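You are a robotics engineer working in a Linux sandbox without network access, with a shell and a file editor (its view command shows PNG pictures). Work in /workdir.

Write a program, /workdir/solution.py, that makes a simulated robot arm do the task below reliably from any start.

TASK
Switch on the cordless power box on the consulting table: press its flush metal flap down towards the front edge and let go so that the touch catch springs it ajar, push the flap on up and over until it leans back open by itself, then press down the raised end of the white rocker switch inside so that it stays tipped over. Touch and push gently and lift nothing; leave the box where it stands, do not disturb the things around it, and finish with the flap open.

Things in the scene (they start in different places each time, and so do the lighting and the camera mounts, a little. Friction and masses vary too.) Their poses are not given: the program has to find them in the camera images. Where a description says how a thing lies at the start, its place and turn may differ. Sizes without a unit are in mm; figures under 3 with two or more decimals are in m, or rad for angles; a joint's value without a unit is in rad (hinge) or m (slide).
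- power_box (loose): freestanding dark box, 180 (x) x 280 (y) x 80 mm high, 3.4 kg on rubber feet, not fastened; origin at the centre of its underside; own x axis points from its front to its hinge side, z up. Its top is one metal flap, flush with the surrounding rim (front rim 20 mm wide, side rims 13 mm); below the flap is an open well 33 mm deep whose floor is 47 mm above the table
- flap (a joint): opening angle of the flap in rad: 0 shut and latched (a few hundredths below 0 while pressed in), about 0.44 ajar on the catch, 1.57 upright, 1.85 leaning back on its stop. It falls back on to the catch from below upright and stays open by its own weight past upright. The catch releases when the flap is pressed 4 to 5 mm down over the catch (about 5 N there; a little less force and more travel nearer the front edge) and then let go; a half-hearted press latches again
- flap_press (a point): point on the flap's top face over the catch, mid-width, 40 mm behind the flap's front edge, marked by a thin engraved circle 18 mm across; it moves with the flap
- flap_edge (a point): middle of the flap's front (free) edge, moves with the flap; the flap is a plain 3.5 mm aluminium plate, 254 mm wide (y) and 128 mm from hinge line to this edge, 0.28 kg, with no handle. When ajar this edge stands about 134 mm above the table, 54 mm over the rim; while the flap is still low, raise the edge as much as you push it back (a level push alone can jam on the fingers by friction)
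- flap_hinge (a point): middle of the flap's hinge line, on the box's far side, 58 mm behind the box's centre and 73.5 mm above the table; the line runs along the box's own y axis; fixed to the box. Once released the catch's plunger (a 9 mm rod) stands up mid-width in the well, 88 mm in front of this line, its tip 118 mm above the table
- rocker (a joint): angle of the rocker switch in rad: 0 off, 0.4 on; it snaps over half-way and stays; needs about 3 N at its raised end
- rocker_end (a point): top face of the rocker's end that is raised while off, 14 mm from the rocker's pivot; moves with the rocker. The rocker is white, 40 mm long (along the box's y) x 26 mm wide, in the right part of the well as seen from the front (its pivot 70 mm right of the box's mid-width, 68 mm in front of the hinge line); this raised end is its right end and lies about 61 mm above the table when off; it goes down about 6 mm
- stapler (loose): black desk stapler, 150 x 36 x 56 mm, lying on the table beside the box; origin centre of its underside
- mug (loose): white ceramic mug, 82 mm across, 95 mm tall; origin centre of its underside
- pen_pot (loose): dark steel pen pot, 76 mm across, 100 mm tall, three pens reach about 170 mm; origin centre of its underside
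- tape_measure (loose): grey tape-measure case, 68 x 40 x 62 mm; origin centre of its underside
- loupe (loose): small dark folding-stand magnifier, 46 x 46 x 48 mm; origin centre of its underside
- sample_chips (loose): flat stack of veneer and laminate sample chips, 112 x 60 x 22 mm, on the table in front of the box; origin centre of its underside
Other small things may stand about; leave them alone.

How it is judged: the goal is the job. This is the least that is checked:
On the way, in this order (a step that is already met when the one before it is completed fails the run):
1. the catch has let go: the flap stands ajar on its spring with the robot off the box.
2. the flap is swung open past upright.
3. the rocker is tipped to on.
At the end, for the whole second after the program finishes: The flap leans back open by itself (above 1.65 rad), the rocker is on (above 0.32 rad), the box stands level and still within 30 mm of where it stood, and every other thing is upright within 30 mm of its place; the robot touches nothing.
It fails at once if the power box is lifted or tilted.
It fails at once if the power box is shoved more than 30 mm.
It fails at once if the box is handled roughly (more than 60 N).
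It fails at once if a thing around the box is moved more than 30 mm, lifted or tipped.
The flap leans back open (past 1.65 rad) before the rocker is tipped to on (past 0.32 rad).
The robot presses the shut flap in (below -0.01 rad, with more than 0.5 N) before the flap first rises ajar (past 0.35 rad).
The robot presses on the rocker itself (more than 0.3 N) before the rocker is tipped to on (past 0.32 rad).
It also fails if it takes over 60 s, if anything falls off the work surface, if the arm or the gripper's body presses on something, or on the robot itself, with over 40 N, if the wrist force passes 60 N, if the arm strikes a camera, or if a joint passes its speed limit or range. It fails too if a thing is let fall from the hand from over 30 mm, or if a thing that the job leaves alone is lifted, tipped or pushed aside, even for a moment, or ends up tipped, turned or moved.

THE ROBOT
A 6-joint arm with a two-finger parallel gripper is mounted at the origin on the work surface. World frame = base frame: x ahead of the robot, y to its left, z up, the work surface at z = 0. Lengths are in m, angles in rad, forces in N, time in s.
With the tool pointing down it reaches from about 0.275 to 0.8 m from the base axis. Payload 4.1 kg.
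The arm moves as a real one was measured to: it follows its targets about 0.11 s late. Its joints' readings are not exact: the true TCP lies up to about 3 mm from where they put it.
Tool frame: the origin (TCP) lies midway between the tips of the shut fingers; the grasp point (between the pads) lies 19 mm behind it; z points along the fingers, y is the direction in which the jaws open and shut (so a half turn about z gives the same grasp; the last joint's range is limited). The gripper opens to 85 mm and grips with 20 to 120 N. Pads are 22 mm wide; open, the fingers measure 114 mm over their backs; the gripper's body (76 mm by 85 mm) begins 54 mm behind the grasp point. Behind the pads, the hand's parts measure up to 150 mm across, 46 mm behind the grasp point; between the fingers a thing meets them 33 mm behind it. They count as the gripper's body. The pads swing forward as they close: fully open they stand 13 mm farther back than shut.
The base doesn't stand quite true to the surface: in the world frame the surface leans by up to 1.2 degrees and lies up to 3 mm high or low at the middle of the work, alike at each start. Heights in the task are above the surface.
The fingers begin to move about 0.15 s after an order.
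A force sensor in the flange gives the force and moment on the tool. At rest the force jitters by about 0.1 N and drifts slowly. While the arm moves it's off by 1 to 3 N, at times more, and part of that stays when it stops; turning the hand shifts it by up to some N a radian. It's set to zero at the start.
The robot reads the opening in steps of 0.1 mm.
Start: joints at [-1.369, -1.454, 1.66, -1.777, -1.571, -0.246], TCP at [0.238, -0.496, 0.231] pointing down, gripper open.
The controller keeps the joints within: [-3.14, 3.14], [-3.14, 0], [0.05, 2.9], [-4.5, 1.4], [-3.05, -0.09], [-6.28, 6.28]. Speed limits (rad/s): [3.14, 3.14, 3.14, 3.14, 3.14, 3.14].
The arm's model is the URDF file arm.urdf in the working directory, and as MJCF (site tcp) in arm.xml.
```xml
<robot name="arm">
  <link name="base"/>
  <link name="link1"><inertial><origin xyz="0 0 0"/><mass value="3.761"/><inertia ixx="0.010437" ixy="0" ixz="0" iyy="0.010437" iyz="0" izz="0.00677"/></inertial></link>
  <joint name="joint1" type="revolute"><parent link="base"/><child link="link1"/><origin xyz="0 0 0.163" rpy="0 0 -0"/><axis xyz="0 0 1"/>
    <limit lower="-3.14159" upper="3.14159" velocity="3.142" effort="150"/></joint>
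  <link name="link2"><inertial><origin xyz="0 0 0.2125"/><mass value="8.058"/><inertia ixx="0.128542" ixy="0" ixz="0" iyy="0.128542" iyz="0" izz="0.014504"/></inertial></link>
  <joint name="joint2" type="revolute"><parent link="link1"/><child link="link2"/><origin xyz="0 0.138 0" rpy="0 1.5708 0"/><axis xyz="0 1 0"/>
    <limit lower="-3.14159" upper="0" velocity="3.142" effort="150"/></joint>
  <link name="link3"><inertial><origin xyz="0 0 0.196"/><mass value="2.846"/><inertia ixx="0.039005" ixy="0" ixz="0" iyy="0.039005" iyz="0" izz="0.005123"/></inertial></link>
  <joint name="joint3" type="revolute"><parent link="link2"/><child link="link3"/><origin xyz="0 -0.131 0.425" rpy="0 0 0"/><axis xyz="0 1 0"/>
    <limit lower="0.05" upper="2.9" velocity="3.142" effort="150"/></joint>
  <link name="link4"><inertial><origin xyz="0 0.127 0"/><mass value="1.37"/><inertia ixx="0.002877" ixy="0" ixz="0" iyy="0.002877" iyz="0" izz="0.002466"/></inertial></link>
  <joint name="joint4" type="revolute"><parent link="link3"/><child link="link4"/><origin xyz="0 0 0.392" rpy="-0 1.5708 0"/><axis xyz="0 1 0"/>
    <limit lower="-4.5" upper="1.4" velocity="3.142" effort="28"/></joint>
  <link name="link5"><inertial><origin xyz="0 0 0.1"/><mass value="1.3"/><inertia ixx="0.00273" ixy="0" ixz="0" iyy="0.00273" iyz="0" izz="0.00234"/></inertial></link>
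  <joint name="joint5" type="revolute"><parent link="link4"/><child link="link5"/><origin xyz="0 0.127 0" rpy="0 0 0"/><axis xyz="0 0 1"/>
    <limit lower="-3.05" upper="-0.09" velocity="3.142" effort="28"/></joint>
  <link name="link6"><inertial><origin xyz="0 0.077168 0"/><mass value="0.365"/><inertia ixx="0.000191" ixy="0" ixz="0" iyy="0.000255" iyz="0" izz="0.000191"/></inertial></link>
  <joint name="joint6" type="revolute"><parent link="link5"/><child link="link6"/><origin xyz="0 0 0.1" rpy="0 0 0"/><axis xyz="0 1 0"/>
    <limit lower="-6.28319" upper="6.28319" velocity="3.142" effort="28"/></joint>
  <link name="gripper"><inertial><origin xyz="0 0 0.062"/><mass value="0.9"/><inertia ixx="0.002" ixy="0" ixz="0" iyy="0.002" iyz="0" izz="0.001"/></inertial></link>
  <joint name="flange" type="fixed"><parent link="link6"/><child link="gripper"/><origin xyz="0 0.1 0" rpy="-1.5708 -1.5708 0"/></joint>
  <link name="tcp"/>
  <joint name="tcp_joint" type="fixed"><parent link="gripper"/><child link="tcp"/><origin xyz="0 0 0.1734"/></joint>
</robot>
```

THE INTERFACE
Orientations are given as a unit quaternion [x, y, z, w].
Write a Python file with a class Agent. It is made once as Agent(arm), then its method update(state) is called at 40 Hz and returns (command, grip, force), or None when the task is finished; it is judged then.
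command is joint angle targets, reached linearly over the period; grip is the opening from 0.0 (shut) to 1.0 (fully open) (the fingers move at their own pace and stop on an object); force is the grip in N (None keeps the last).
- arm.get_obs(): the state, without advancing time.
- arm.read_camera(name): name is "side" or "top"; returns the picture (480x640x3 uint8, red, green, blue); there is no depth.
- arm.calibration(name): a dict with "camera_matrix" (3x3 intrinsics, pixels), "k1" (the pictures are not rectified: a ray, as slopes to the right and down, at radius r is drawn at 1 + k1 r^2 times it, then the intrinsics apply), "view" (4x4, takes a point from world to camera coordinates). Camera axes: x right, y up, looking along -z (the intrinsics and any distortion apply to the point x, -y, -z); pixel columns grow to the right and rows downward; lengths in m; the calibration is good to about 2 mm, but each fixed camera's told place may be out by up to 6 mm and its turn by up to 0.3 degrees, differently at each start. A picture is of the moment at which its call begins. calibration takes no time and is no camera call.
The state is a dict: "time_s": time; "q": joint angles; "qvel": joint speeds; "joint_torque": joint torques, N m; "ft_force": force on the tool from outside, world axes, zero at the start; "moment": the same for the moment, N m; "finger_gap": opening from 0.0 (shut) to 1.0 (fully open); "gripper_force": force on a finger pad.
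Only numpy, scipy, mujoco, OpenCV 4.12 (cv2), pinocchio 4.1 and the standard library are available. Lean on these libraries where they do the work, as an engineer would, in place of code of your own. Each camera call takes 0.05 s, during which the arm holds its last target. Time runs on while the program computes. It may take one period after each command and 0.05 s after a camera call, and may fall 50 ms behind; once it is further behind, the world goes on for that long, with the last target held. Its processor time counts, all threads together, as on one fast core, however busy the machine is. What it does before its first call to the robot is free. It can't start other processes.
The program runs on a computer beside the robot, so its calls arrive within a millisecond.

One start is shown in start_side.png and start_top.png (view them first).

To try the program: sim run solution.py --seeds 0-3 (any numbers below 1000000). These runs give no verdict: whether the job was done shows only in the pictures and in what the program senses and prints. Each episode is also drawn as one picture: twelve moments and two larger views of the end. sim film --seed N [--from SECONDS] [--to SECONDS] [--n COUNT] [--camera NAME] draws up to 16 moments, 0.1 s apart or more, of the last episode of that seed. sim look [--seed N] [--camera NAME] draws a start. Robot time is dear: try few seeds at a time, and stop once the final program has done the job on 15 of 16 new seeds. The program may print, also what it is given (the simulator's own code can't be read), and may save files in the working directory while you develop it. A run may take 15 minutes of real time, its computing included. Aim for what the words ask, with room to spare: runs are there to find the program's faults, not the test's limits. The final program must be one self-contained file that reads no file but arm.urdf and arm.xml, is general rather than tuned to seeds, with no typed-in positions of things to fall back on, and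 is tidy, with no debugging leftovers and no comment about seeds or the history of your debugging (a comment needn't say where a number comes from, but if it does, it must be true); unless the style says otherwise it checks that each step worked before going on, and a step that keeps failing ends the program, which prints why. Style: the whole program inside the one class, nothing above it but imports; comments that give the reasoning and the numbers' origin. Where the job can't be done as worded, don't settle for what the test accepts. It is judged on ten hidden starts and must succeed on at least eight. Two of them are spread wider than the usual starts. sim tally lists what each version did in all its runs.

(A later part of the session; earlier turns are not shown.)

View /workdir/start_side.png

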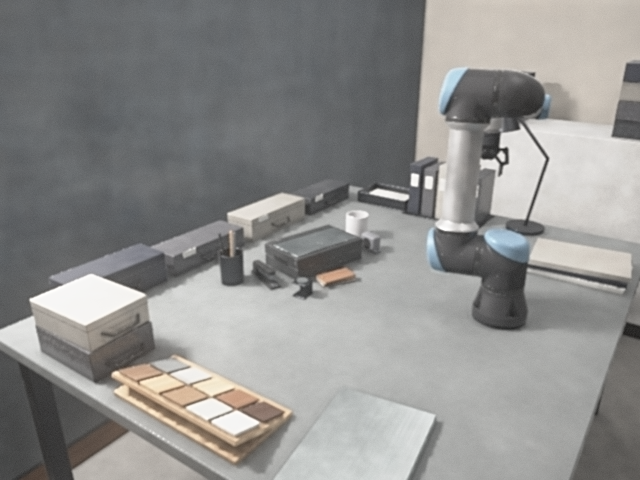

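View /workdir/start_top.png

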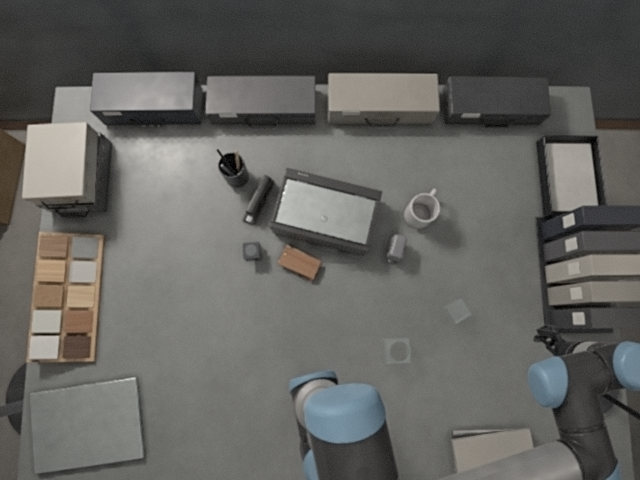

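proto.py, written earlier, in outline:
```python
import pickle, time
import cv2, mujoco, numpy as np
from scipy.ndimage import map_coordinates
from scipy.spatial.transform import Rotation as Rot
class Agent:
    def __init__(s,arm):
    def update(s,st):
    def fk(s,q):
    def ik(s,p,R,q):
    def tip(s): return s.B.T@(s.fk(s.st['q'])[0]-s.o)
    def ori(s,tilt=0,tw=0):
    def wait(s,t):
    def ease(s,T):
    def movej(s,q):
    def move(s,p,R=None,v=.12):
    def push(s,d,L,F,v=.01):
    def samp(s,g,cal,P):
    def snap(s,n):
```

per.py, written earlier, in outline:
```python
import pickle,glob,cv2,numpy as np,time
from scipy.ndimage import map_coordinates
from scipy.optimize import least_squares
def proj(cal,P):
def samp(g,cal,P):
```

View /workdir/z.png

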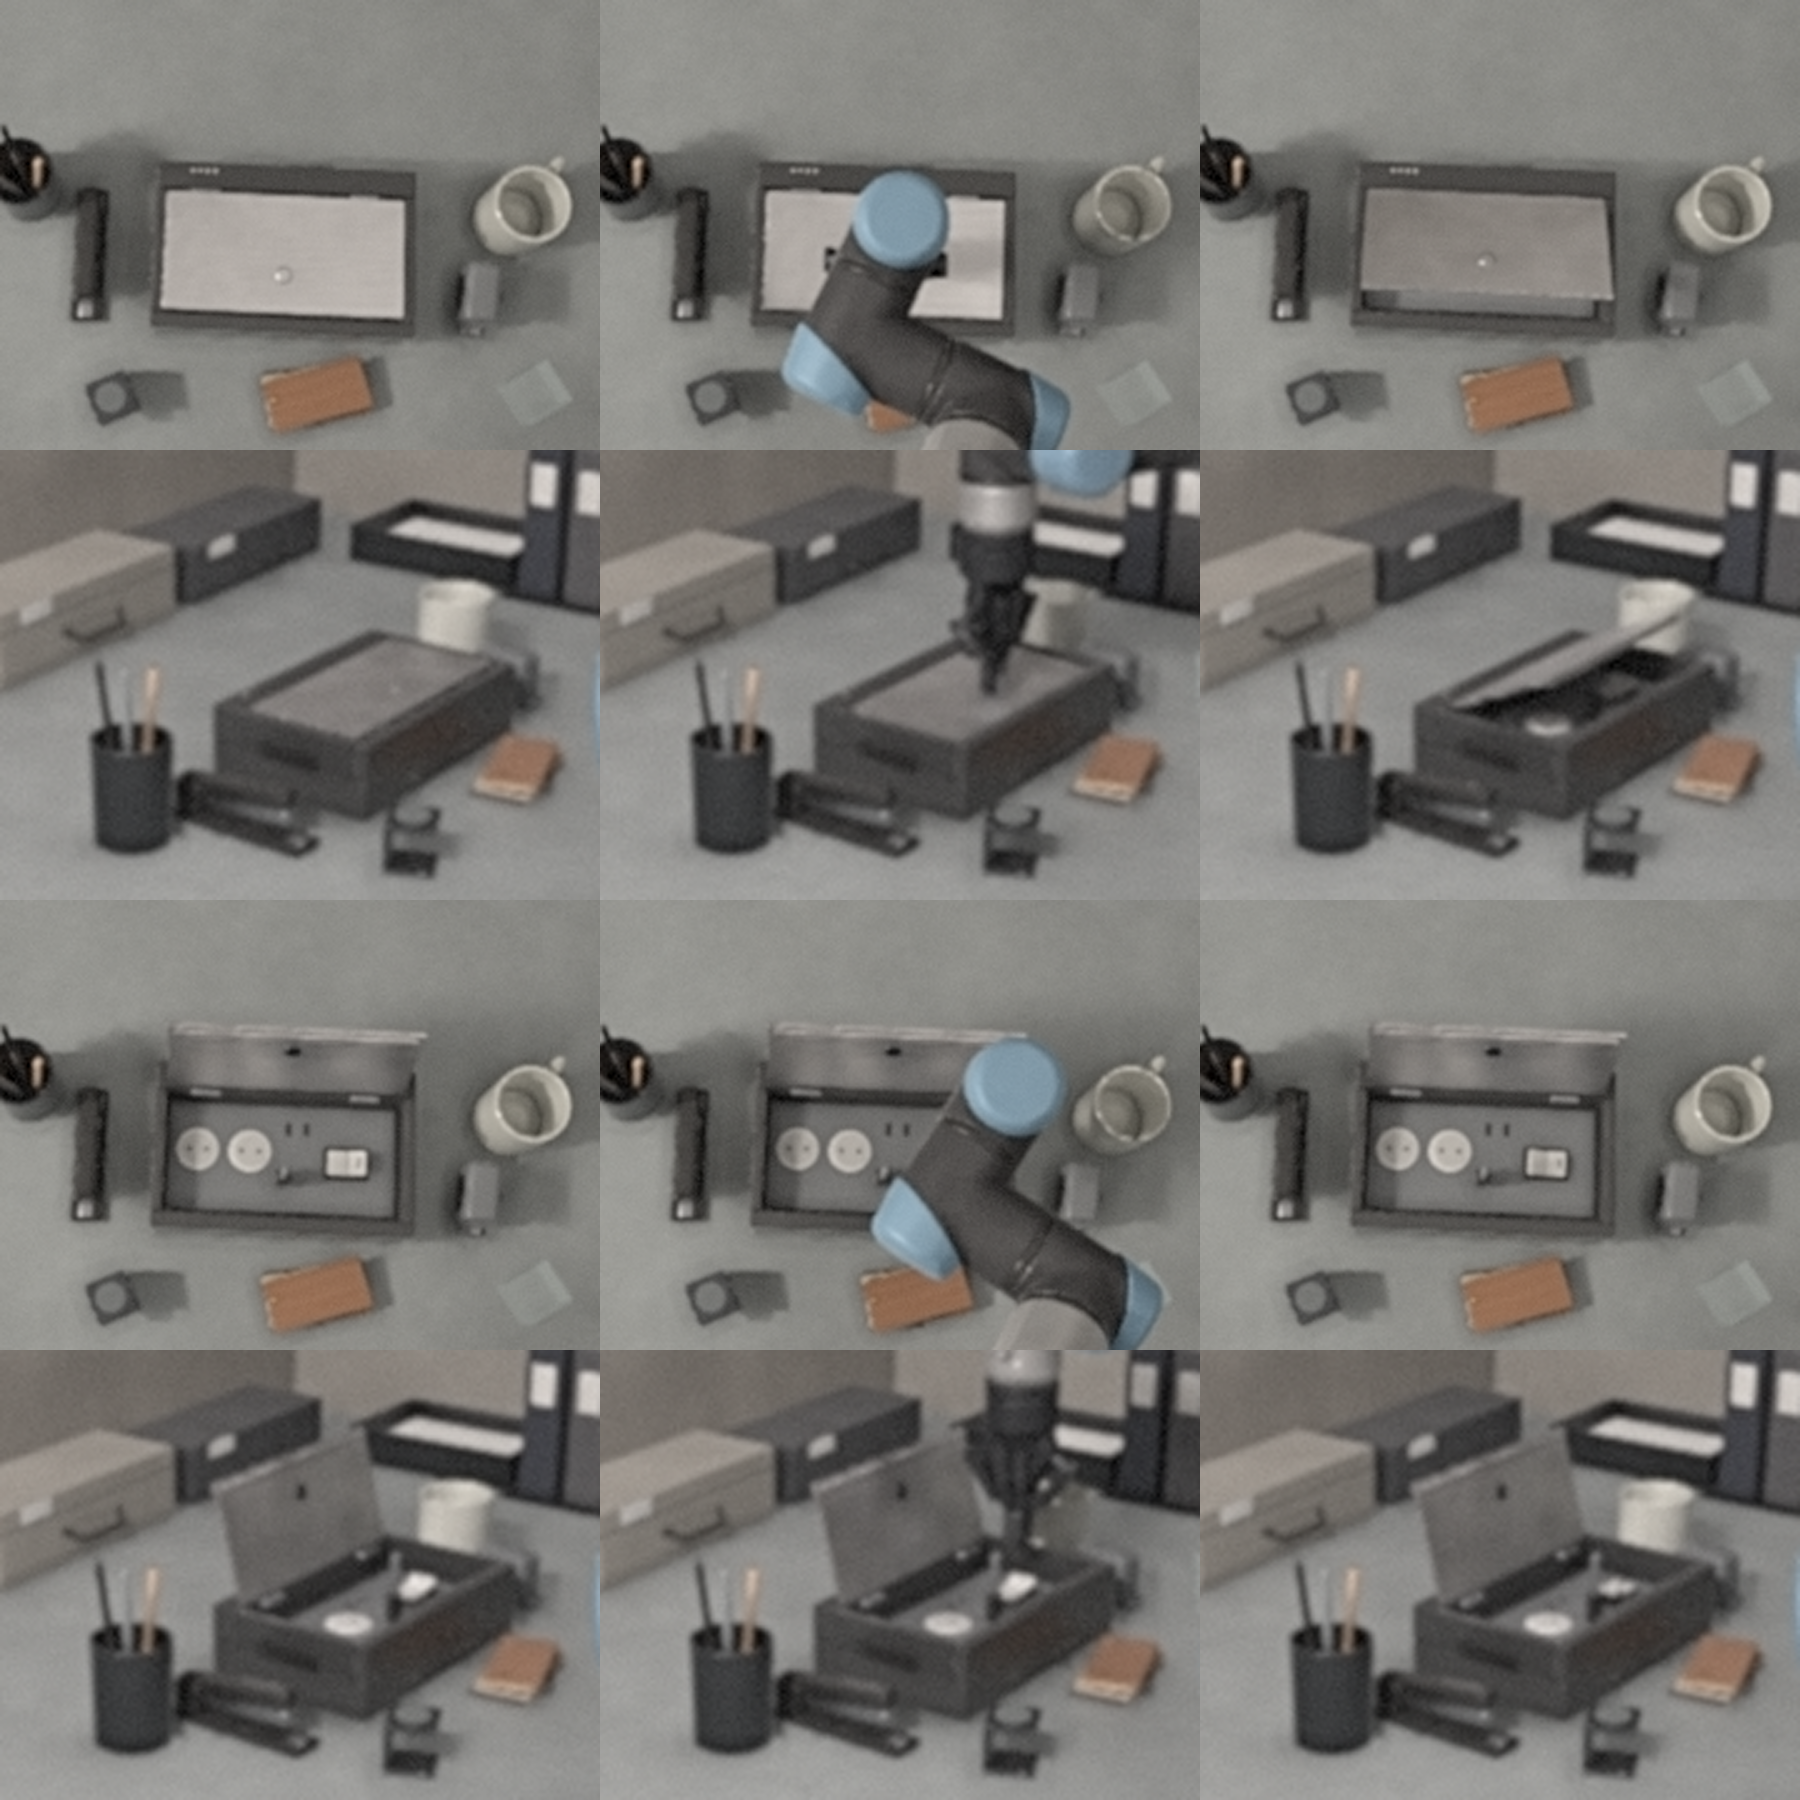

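```bash
cd /workdir; cat > clear.py <<'E'
import re,mujoco,numpy as np,itertools
from proto import Agent,Rot
x=open('arm.xml').read()
G={'joint1':['size=".06 .06" pos="0 0 -.04"'],'joint2':['size=".06 .06" pos="0 -.04 0" quat="1 1 0 0"','size=".05 .2" pos="0 0 .2"'],
'joint3':['size=".055 .06" pos="0 .08 0" quat="1 1 0 0"','size=".038 .19" pos="0 0 .2"'],'joint4':['size=".04 .07" pos="0 .05 0" quat="1 1 0 0"'],
'joint5':['size=".04 .06" pos="0 0 .04"','size=".04 .04" pos="0 .02 .1" quat="1 1 0 0"'],'joint6':['size=".045 .05" pos="0 .13 0" quat="1 1 0 0"']}
for j,gs in G.items(): x=x.replace('<joint name="%s"'%j,''.join('<geom type="capsule" %s/>'%g for g in gs)+'<joint name="%s"'%j)
a=Agent(None);m=mujoco.MjModel.from_xml_string(x);d=mujoco.MjData(m);a.flip=np.eye(3)
pairs=[(i,j) for i in range(m.ngeom) for j in range(m.ngeom) if m.geom_bodyid[j]>=4 and m.geom_bodyid[i]<=2 or (m.geom_bodyid[j]==6 and m.geom_bodyid[i]==3)]
for tilt in(0,.45,.6,.7):
  for X in(.40,.44,.48,.6,.7):
    w=[]
    for Y,yaw in itertools.product((-.3,-.15,0,.15,.3),(-1,-.5,0,.5,1)):
      a.B=Rot.from_euler('z',yaw).as_matrix();a.o=np.array([X,Y,0])
      for p in([-.085,-.04,.1],[-.085,-.04,.17],[.06,-.04,.18],[-.04,0,.26]):
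        q=np.array([np.arctan2(Y,X)-.3,-1.6,1.8,-1.7,-1.57,np.arctan2(Y,X)-.3-yaw]);a.flip=np.eye(3)
        q=a.ik(a.o+a.B@p,a.ori(tilt),q);e=np.linalg.norm(a.fk(q)[0]-a.o-a.B@p)
        d.qpos[:]=q;mujoco.mj_kinematics(m,d)
        w.append((min(mujoco.mj_geomDistance(m,d,i,j,1,None) for i,j in pairs),q[2],q[1],q[3],q[4],e))
    w=np.array(w);print(tilt,X,w.min(0).round(3),w.max(0).round(3))
E
python3 clear.py
```

```bash
cd /workdir; mkdir -p looks; time (for s in $(seq 100 147); do sim look --seed $s --camera top >/dev/null; mv pics/look_$s*.png looks/$s.png; done); cat > t2.py <<'E'
from per import *
cal=pickle.load(open(sorted(glob.glob('data/g_*.pkl'))[3],'rb'))['top'][1]
T=[]
for f in sorted(glob.glob('looks/*.png')):
    im=cv2.imread(f);o,g=find(im[...,::-1].copy(),cal)
    print(f,(o[:,0]<.2).sum(),o[0],[r[0].round(2) for r in o if np.hypot(*(r[1:3]-o[0,1:3]))>.02][:1])
    T.append(im[110:350,170:470][::1,::1])
cv2.imwrite('z.png',cv2.vconcat([cv2.hconcat(T[i:i+6]) for i in range(0,48,6)]))
E
python3 t2.py
```

View /workdir/z.png

```text
0 0.4 [ 0.099  1.697 -2.076 -2.15  -1.571  0.   ] [ 0.099  2.462 -1.333 -1.633 -1.571  0.   ]
0 0.44 [ 0.099  1.602 -1.945 -2.15  -1.571  0.   ] [ 0.099  2.383 -1.271 -1.671 -1.571  0.   ]
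0 0.48 [ 0.099  1.497 -1.826 -2.15  -1.571  0.   ] [ 0.099  2.297 -1.206 -1.696 -1.571  0.   ]
0 0.6 [ 0.099  1.111 -1.515 -2.138 -1.571  0.   ] [ 0.099  2.002 -0.962 -1.627 -1.571  0.   ]
0 0.7 [ 0.098  0.613 -1.283 -2.072 -1.571  0.   ] [ 0.099  1.717 -0.676 -1.497 -1.571  0.   ]
0.45 0.4 [ 0.036  1.627 -2.491 -2.785 -2.02   0.   ] [ 0.122  2.761 -1.244 -1.431 -1.121  0.   ]
0.45 0.44 [ 0.059  1.569 -2.27  -2.817 -2.019  0.   ] [ 0.122  2.698 -1.194 -1.457 -1.122  0.   ]
0.45 0.48 [ 0.072  1.502 -2.087 -2.823 -2.021  0.   ] [ 0.122  2.625 -1.14  -1.477 -1.121  0.   ]
0.45 0.6 [ 0.072  1.238 -1.685 -2.832 -2.021  0.   ] [ 0.122  2.348 -0.957 -1.495 -1.121  0.   ]
0.45 0.7 [ 0.073  0.909 -1.437 -2.778 -2.019  0.   ] [ 0.122  2.083 -0.769 -1.441 -1.122  0.   ]
0.6 0.4 [-2.000e-03  1.597e+00 -2.736e+00 -3.074e+00 -2.171e+00  0.000e+00] [ 0.128  2.864 -1.193 -1.317 -0.971  0.   ]
0.6 0.44 [ 0.019  1.544 -2.424 -3.105 -2.171  0.   ] [ 0.128  2.81  -1.147 -1.348 -0.971  0.   ]
0.6 0.48 [ 0.042  1.48  -2.179 -3.104 -2.169  0.   ] [ 0.128  2.745 -1.098 -1.376 -0.971  0.   ]
0.6 0.6 [ 0.064  1.22  -1.718 -3.112 -2.171  0.   ] [ 0.128  2.46  -0.925 -1.421 -0.971  0.   ]
0.6 0.7 [ 0.064  0.904 -1.467 -3.047 -2.171  0.   ] [ 0.128  2.193 -0.745 -1.395 -0.971  0.   ]
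0.7 0.4 [-0.029  1.573 -3.061 -3.31  -2.271  0.   ] [ 0.132  2.935 -1.153 -1.235 -0.871  0.   ]
0.7 0.44 [-0.009  1.518 -2.558 -3.329 -2.271  0.   ] [ 0.132  2.881 -1.111 -1.269 -0.871  0.   ]
0.7 0.48 [ 0.012  1.454 -2.242 -3.313 -2.271  0.   ] [ 0.132  2.826 -1.064 -1.3   -0.871  0.   ]
0.7 0.6 [ 0.058  1.204 -1.735 -3.316 -2.271  0.   ] [ 0.132  2.528 -0.899 -1.361 -0.871  0.   ]
0.7 0.7 [ 0.058  0.897 -1.479 -3.235 -2.271  0.   ] [ 0.132  2.256 -0.724 -1.353 -0.871  0.   ]
```

```text
mv: cannot stat 'pics/look_100*.png': No such file or directory
mv: cannot stat 'pics/look_101*.png': No such file or directory
mv: cannot stat 'pics/look_102*.png': No such file or directory
mv: cannot stat 'pics/look_103*.png': No such file or directory
mv: cannot stat 'pics/look_104*.png': No such file or directory
mv: cannot stat 'pics/look_105*.png': No such file or directory
mv: cannot stat 'pics/look_106*.png': No such file or directory
mv: cannot stat 'pics/look_107*.png': No such file or directory
mv: cannot stat 'pics/look_108*.png': No such file or directory
mv: cannot stat 'pics/look_109*.png': No such file or directory
mv: cannot stat 'pics/look_110*.png': No such file or directory
mv: cannot stat 'pics/look_111*.png': No such file or directory
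mv: cannot stat 'pics/look_112*.png': No such file or directory
mv: cannot stat 'pics/look_113*.png': No such file or directory
mv: cannot stat 'pics/look_114*.png': No such file or directory
mv: cannot stat 'pics/look_115*.png': No such file or directory
mv: cannot stat 'pics/look_116*.png': No such file or directory
mv: cannot stat 'pics/look_117*.png': No such file or directory
mv: cannot stat 'pics/look_118*.png': No such file or directory
mv: cannot stat 'pics/look_119*.png': No such file or directory
mv: cannot stat 'pics/look_120*.png': No such file or directory
mv: cannot stat 'pics/look_121*.png': No such file or directory
mv: cannot stat 'pics/look_122*.png': No such file or directory
mv: cannot stat 'pics/look_123*.png': No such file or directory
mv: cannot stat 'pics/look_124*.png': No such file or directory
mv: cannot stat 'pics/look_125*.png': No such file or directory
mv: cannot stat 'pics/look_126*.png': No such file or directory
mv: cannot stat 'pics/look_127*.png': No such file or directory
mv: cannot stat 'pics/look_128*.png': No such file or directory
mv: cannot stat 'pics/look_129*.png': No such file or directory
mv: cannot stat 'pics/look_130*.png': No such file or directory
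mv: cannot stat 'pics/look_131*.png': No such file or directory
mv: cannot stat 'pics/look_132*.png': No such file or directory
mv: cannot stat 'pics/look_133*.png': No such file or directory
mv: cannot stat 'pics/look_134*.png': No such file or directory
mv: cannot stat 'pics/look_135*.png': No such file or directory
mv: cannot stat 'pics/look_136*.png': No such file or directory
mv: cannot stat 'pics/look_137*.png': No such file or directory
mv: cannot stat 'pics/look_138*.png': No such file or directory
mv: cannot stat 'pics/look_139*.png': No such file or directory
mv: cannot stat 'pics/look_140*.png': No such file or directory
mv: cannot stat 'pics/look_141*.png': No such file or directory
mv: cannot stat 'pics/look_142*.png': No such file or directory
mv: cannot stat 'pics/look_143*.png': No such file or directory
mv: cannot stat 'pics/look_144*.png': No such file or directory
mv: cannot stat 'pics/look_145*.png': No such file or directory
mv: cannot stat 'pics/look_146*.png': No such file or directory
mv: cannot stat 'pics/look_147*.png': No such file or directory

real	3m23.205s
user	0m1.551s
sys	0m0.582s
Traceback (most recent call last):
  File "/workdir/t2.py", line 8, in <module>
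    cv2.imwrite('z.png',cv2.vconcat([cv2.hconcat(T[i:i+6]) for i in range(0,48,6)]))
    ~~~~~~~~~~~^^^^^^^^^^^^^^^^^^^^^^^^^^^^^^^^^^^^^^^^^^^^^^^^^^^^^^^^^^^^^^^^^^^^^
cv2.error: OpenCV(4.12.0) /io/opencv/modules/imgcodecs/src/loadsave.cpp:1146: error: (-215:Assertion failed) !_img.empty() in function 'imwrite'
```

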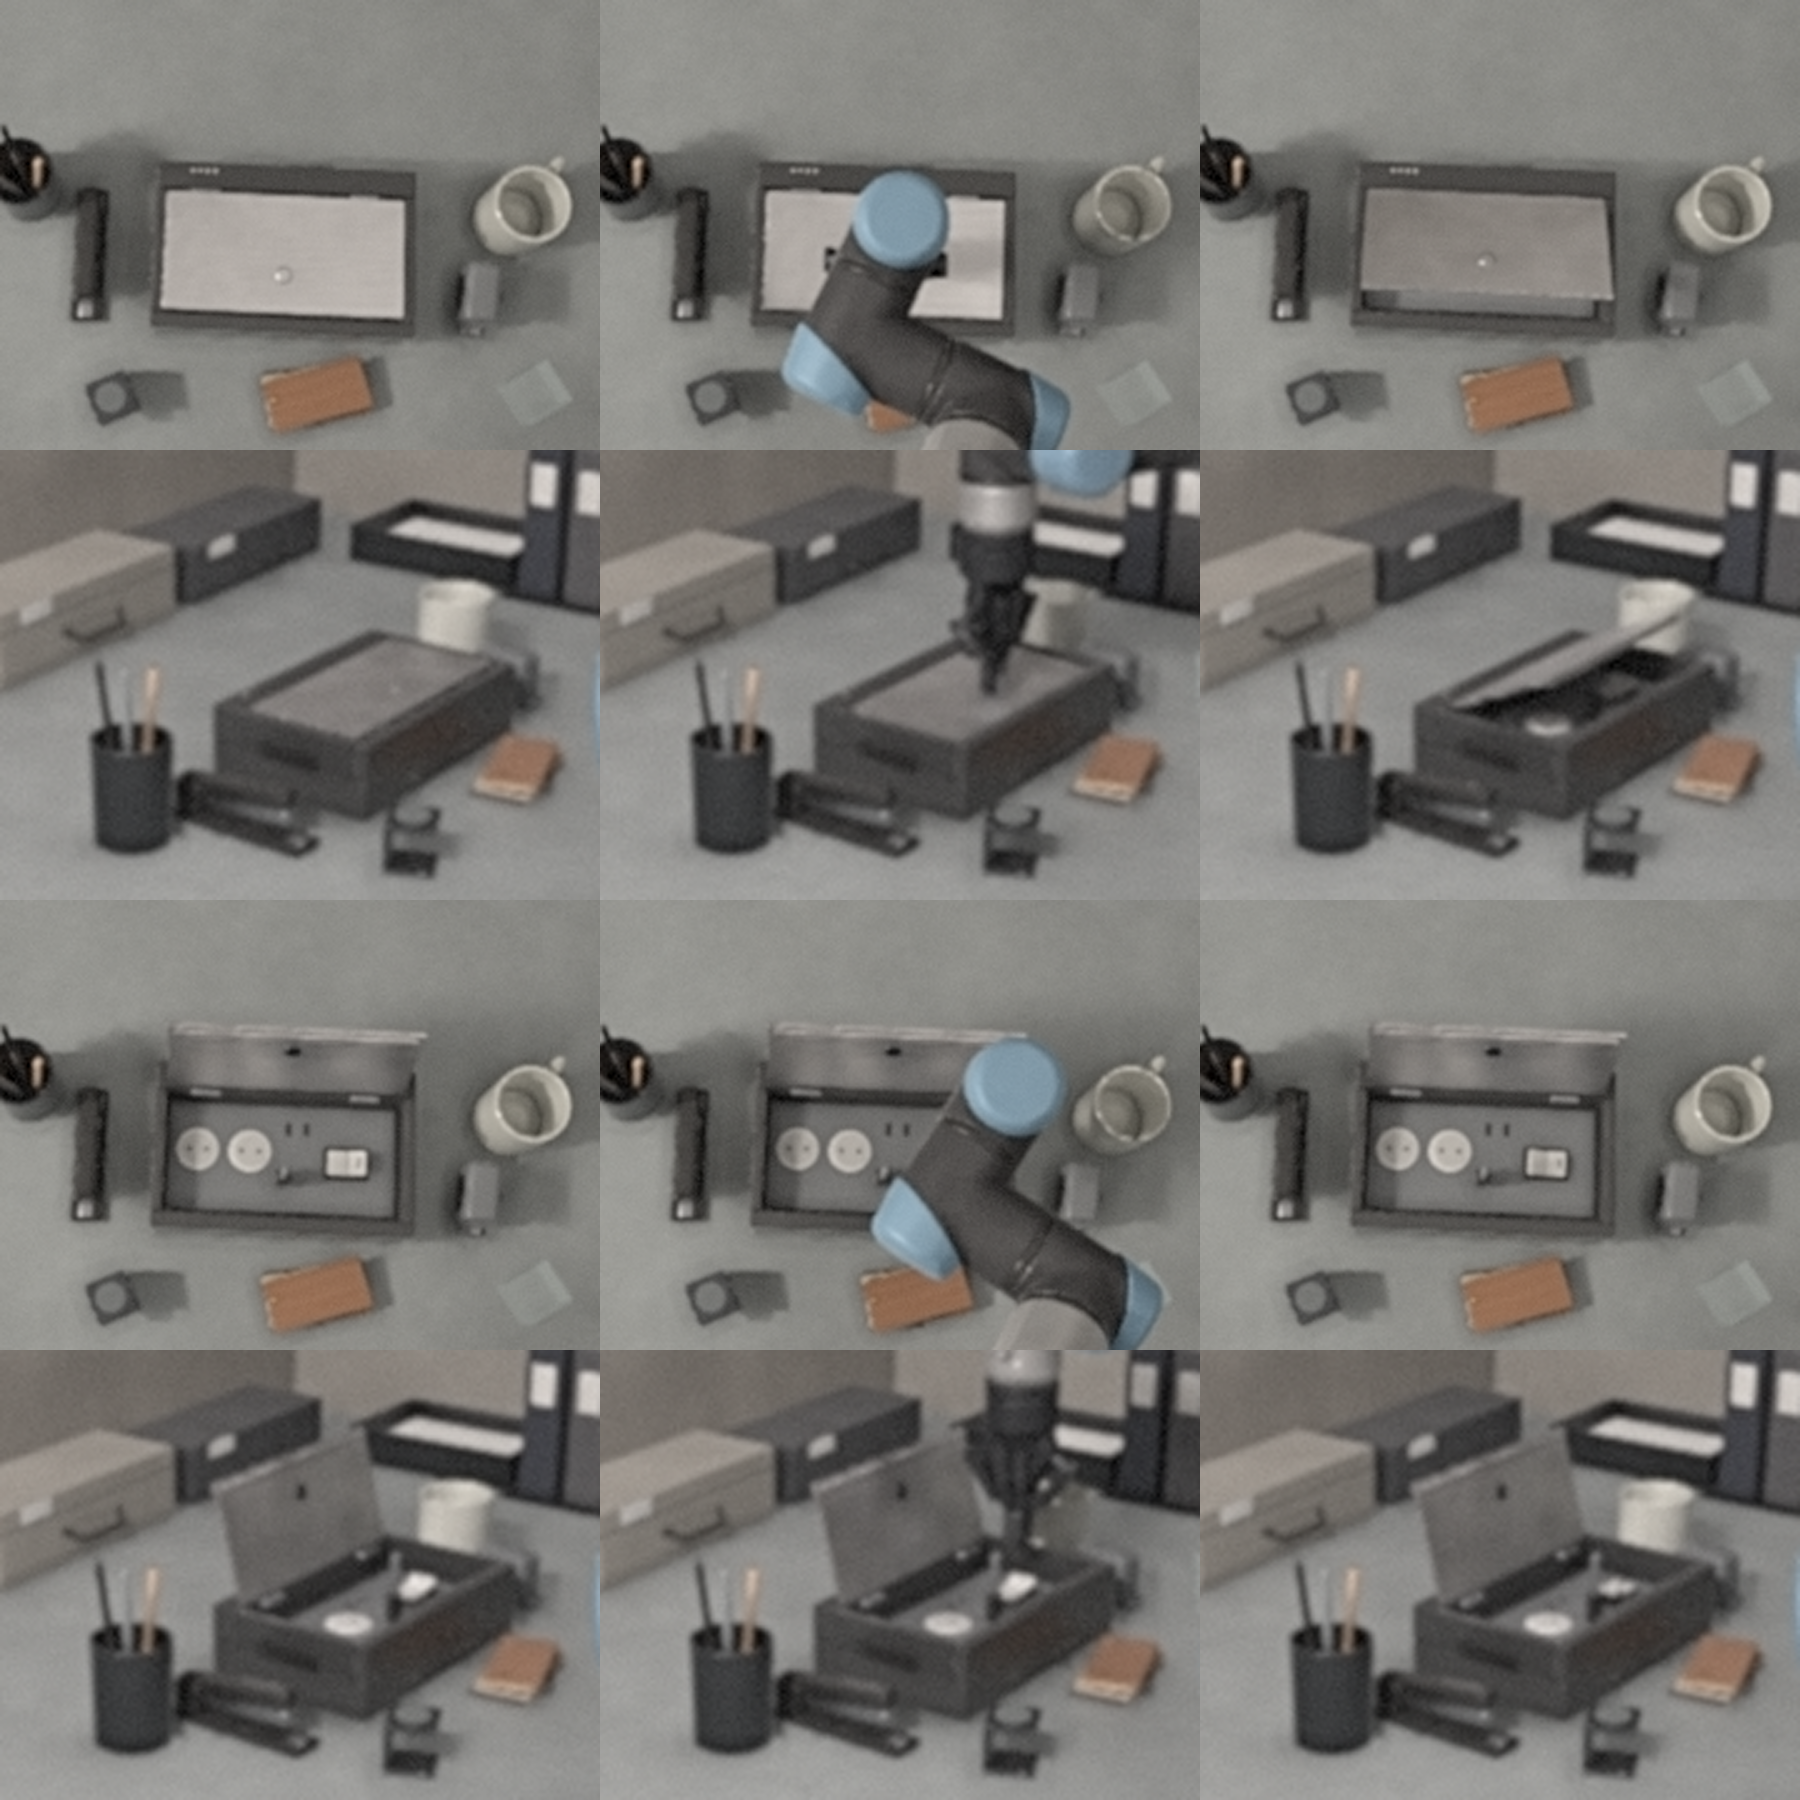

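```bash
cd /workdir; ls pics | head -70 | tr '\n' ' '; for f in pics/look_*.png; do case $f in pics/look_[123].png) ;; *) mv $f looks/;; esac; done; python3 t2.py
```

View /workdir/z.png

```text
film_13_0.png look_1.png look_10.png look_11.png look_12.png look_13.png look_14.png look_15.png look_16.png look_17.png look_18.png look_19.png look_2.png look_20.png look_21.png look_22.png look_23.png look_24.png look_25.png look_26.png look_27.png look_28.png look_29.png look_3.png look_30.png look_31.png look_32.png look_33.png look_34.png look_35.png look_36.png look_37.png look_38.png look_39.png look_4.png look_40.png look_41.png look_42.png look_43.png look_44.png look_45.png look_46.png look_47.png look_48.png look_49.png look_5.png look_50.png look_51.png look_6.png look_7.png look_8.png look_9.png looks/look_10.png 6 [ 0.0549  0.519  -0.2123 15.8025  0.1275  0.2523 98.3534] [np.float64(1.31)]
looks/look_11.png 6 [ 0.0457  0.5963  0.1194 18.6418  0.1284  0.2531 98.3534] []
looks/look_12.png 8 [  0.0513   0.5211  -0.0644 -29.3842   0.1268   0.2551 135.2513] [np.float64(0.6)]
looks/look_13.png 6 [  0.0689   0.5602   0.0961 -21.5014   0.1263   0.2547 150.4037] [np.float64(0.77)]
looks/look_14.png 7 [ 0.0468  0.555  -0.0619 -1.8476  0.1281  0.253  98.3534] [np.float64(0.66)]
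looks/look_15.png 6 [  0.064    0.5593  -0.2011 -18.435    0.1284   0.2505  98.3534] [np.float64(0.66)]
looks/look_16.png 7 [  0.0502   0.4981   0.0043 -22.8905   0.1271   0.2537 109.3722] []
looks/look_17.png 6 [ 0.0579  0.5727 -0.1221  3.0128  0.1292  0.2553 98.3534] [np.float64(0.6)]
looks/look_18.png 6 [  0.0661   0.6199  -0.1951 -13.8697   0.1283   0.2582 121.6253] []
looks/look_19.png 5 [  0.0567   0.5554   0.0686   4.2364   0.1278   0.2562 121.6253] []
looks/look_20.png 5 [  0.0737   0.6029   0.1364  36.5289   0.1298   0.2548 185.9916] [np.float64(1.77)]
looks/look_21.png 5 [  0.0535   0.5105  -0.091  -20.4099   0.1285   0.2542 109.3722] [np.float64(0.64)]
looks/look_22.png 5 [  0.0603   0.5722   0.2158  14.5167   0.1284   0.2555 109.3722] [np.float64(0.44)]
looks/look_23.png 7 [  0.0658   0.6193   0.0848 -32.9574   0.1296   0.2532 150.4037] [np.float64(0.72)]
looks/look_24.png 7 [  0.0515   0.6063  -0.218  -18.9246   0.1284   0.2515  98.3534] []
looks/look_25.png 6 [  0.0474   0.5413  -0.184    5.5055   0.1276   0.2525 109.3722] [np.float64(0.58)]
looks/look_26.png 6 [  0.0621   0.5559  -0.1624 -19.9831   0.1285   0.2507  98.3534] []
looks/look_27.png 6 [  0.0758   0.4962  -0.0726   5.1944   0.1296   0.2515 109.3722] []
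looks/look_28.png 4 [  0.0663   0.6436   0.0733  24.2277   0.1285   0.2553 135.2513] [np.float64(2.53)]
looks/look_29.png 4 [  0.0717   0.6413   0.0179   5.5453   0.1292   0.2553 109.3722] []
looks/look_30.png 6 [  0.0635   0.5862   0.1775   9.4623   0.1286   0.2515 121.6253] []
looks/look_31.png 6 [  0.0926   0.5173  -0.0302  38.2695   0.129    0.2481 121.6253] [np.float64(0.84)]
looks/look_32.png 8 [  0.047    0.5028  -0.1064  -9.7824   0.1283   0.2518 109.3722] [np.float64(0.81)]
looks/look_33.png 6 [ 0.0498  0.4548 -0.237   1.3479  0.1271  0.2528 98.3534] []
looks/look_34.png 6 [  0.0743   0.4613  -0.2074 -15.5241   0.1281   0.2494  88.4448] [np.float64(0.5)]
looks/look_35.png 5 [  0.0511   0.6134   0.0611 -32.5741   0.1279   0.2529  98.3534] []
looks/look_36.png 6 [  0.0512   0.4791   0.0661  13.3392   0.1277   0.2546 135.2513] [np.float64(0.62)]
looks/look_37.png 4 [  0.081    0.5423  -0.0739   9.7067   0.129    0.2523 109.3722] [np.float64(0.44)]
looks/look_38.png 4 [  0.0514   0.4908  -0.0327  20.556    0.1273   0.2533 121.6253] [np.float64(1.39)]
looks/look_39.png 6 [ 0.0534  0.6189 -0.1327 18.4349  0.1278  0.2523 98.3534] [np.float64(0.7)]
looks/look_4.png 5 [  0.0844   0.5264   0.0809 -35.7539   0.1285   0.2501 150.4037] [np.float64(0.57)]
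looks/look_40.png 6 [  0.0424   0.5378  -0.1208   1.3322   0.1291   0.2544 121.6253] []
looks/look_41.png 6 [  0.0872   0.5759   0.0234  29.0546   0.1282   0.2477 150.4037] []
looks/look_42.png 5 [  0.0555   0.5567   0.1843  12.5288   0.1273   0.2523 109.3722] []
looks/look_43.png 7 [  0.0407   0.5709  -0.0957 -12.6086   0.1284   0.2531  98.3534] [np.float64(0.67)]
looks/look_44.png 6 [  0.063    0.5946   0.0568 -29.2488   0.1285   0.258  150.4037] []
looks/look_45.png 6 [  0.0463   0.476    0.0643 -14.4208   0.1282   0.2544 121.6253] [np.float64(0.69)]
looks/look_46.png 6 [  0.0585   0.5945  -0.1525  13.3925   0.128    0.2563 135.2513] [np.float64(0.9)]
looks/look_47.png 5 [  0.0568   0.51     0.1304  21.0727   0.1282   0.2551 135.2513] [np.float64(0.74)]
looks/look_48.png 7 [  0.0495   0.5759  -0.2529 -34.5085   0.1286   0.2527 109.3722] [np.float64(0.75)]
looks/look_49.png 5 [  0.076    0.5364  -0.0221   9.3099   0.1283   0.2562 135.2513] [np.float64(0.57)]
looks/look_5.png 6 [  0.0775   0.5965  -0.0684  21.666    0.1275   0.2586 135.2513] []
looks/look_50.png 6 [  0.0572   0.6283  -0.0634 -10.9541   0.1271   0.2555 109.3722] [np.float64(0.66)]
looks/look_51.png 7 [  0.0592   0.5231  -0.0293   7.2532   0.129    0.2529 121.6253] [np.float64(0.67)]
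looks/look_6.png 6 [ 0.0649  0.6079  0.0021 -5.3145  0.1291  0.2517 98.3534] [np.float64(0.58)]
looks/look_7.png 7 [  0.0529   0.6528  -0.1845  -8.1301   0.1267   0.2531 150.4037] []
looks/look_8.png 7 [  0.0463   0.5512   0.021  -11.3099   0.1283   0.255  135.2513] [np.float64(1.12)]
looks/look_9.png 6 [  0.0591   0.5929   0.1583   4.7636   0.1267   0.254  135.2513] []
```

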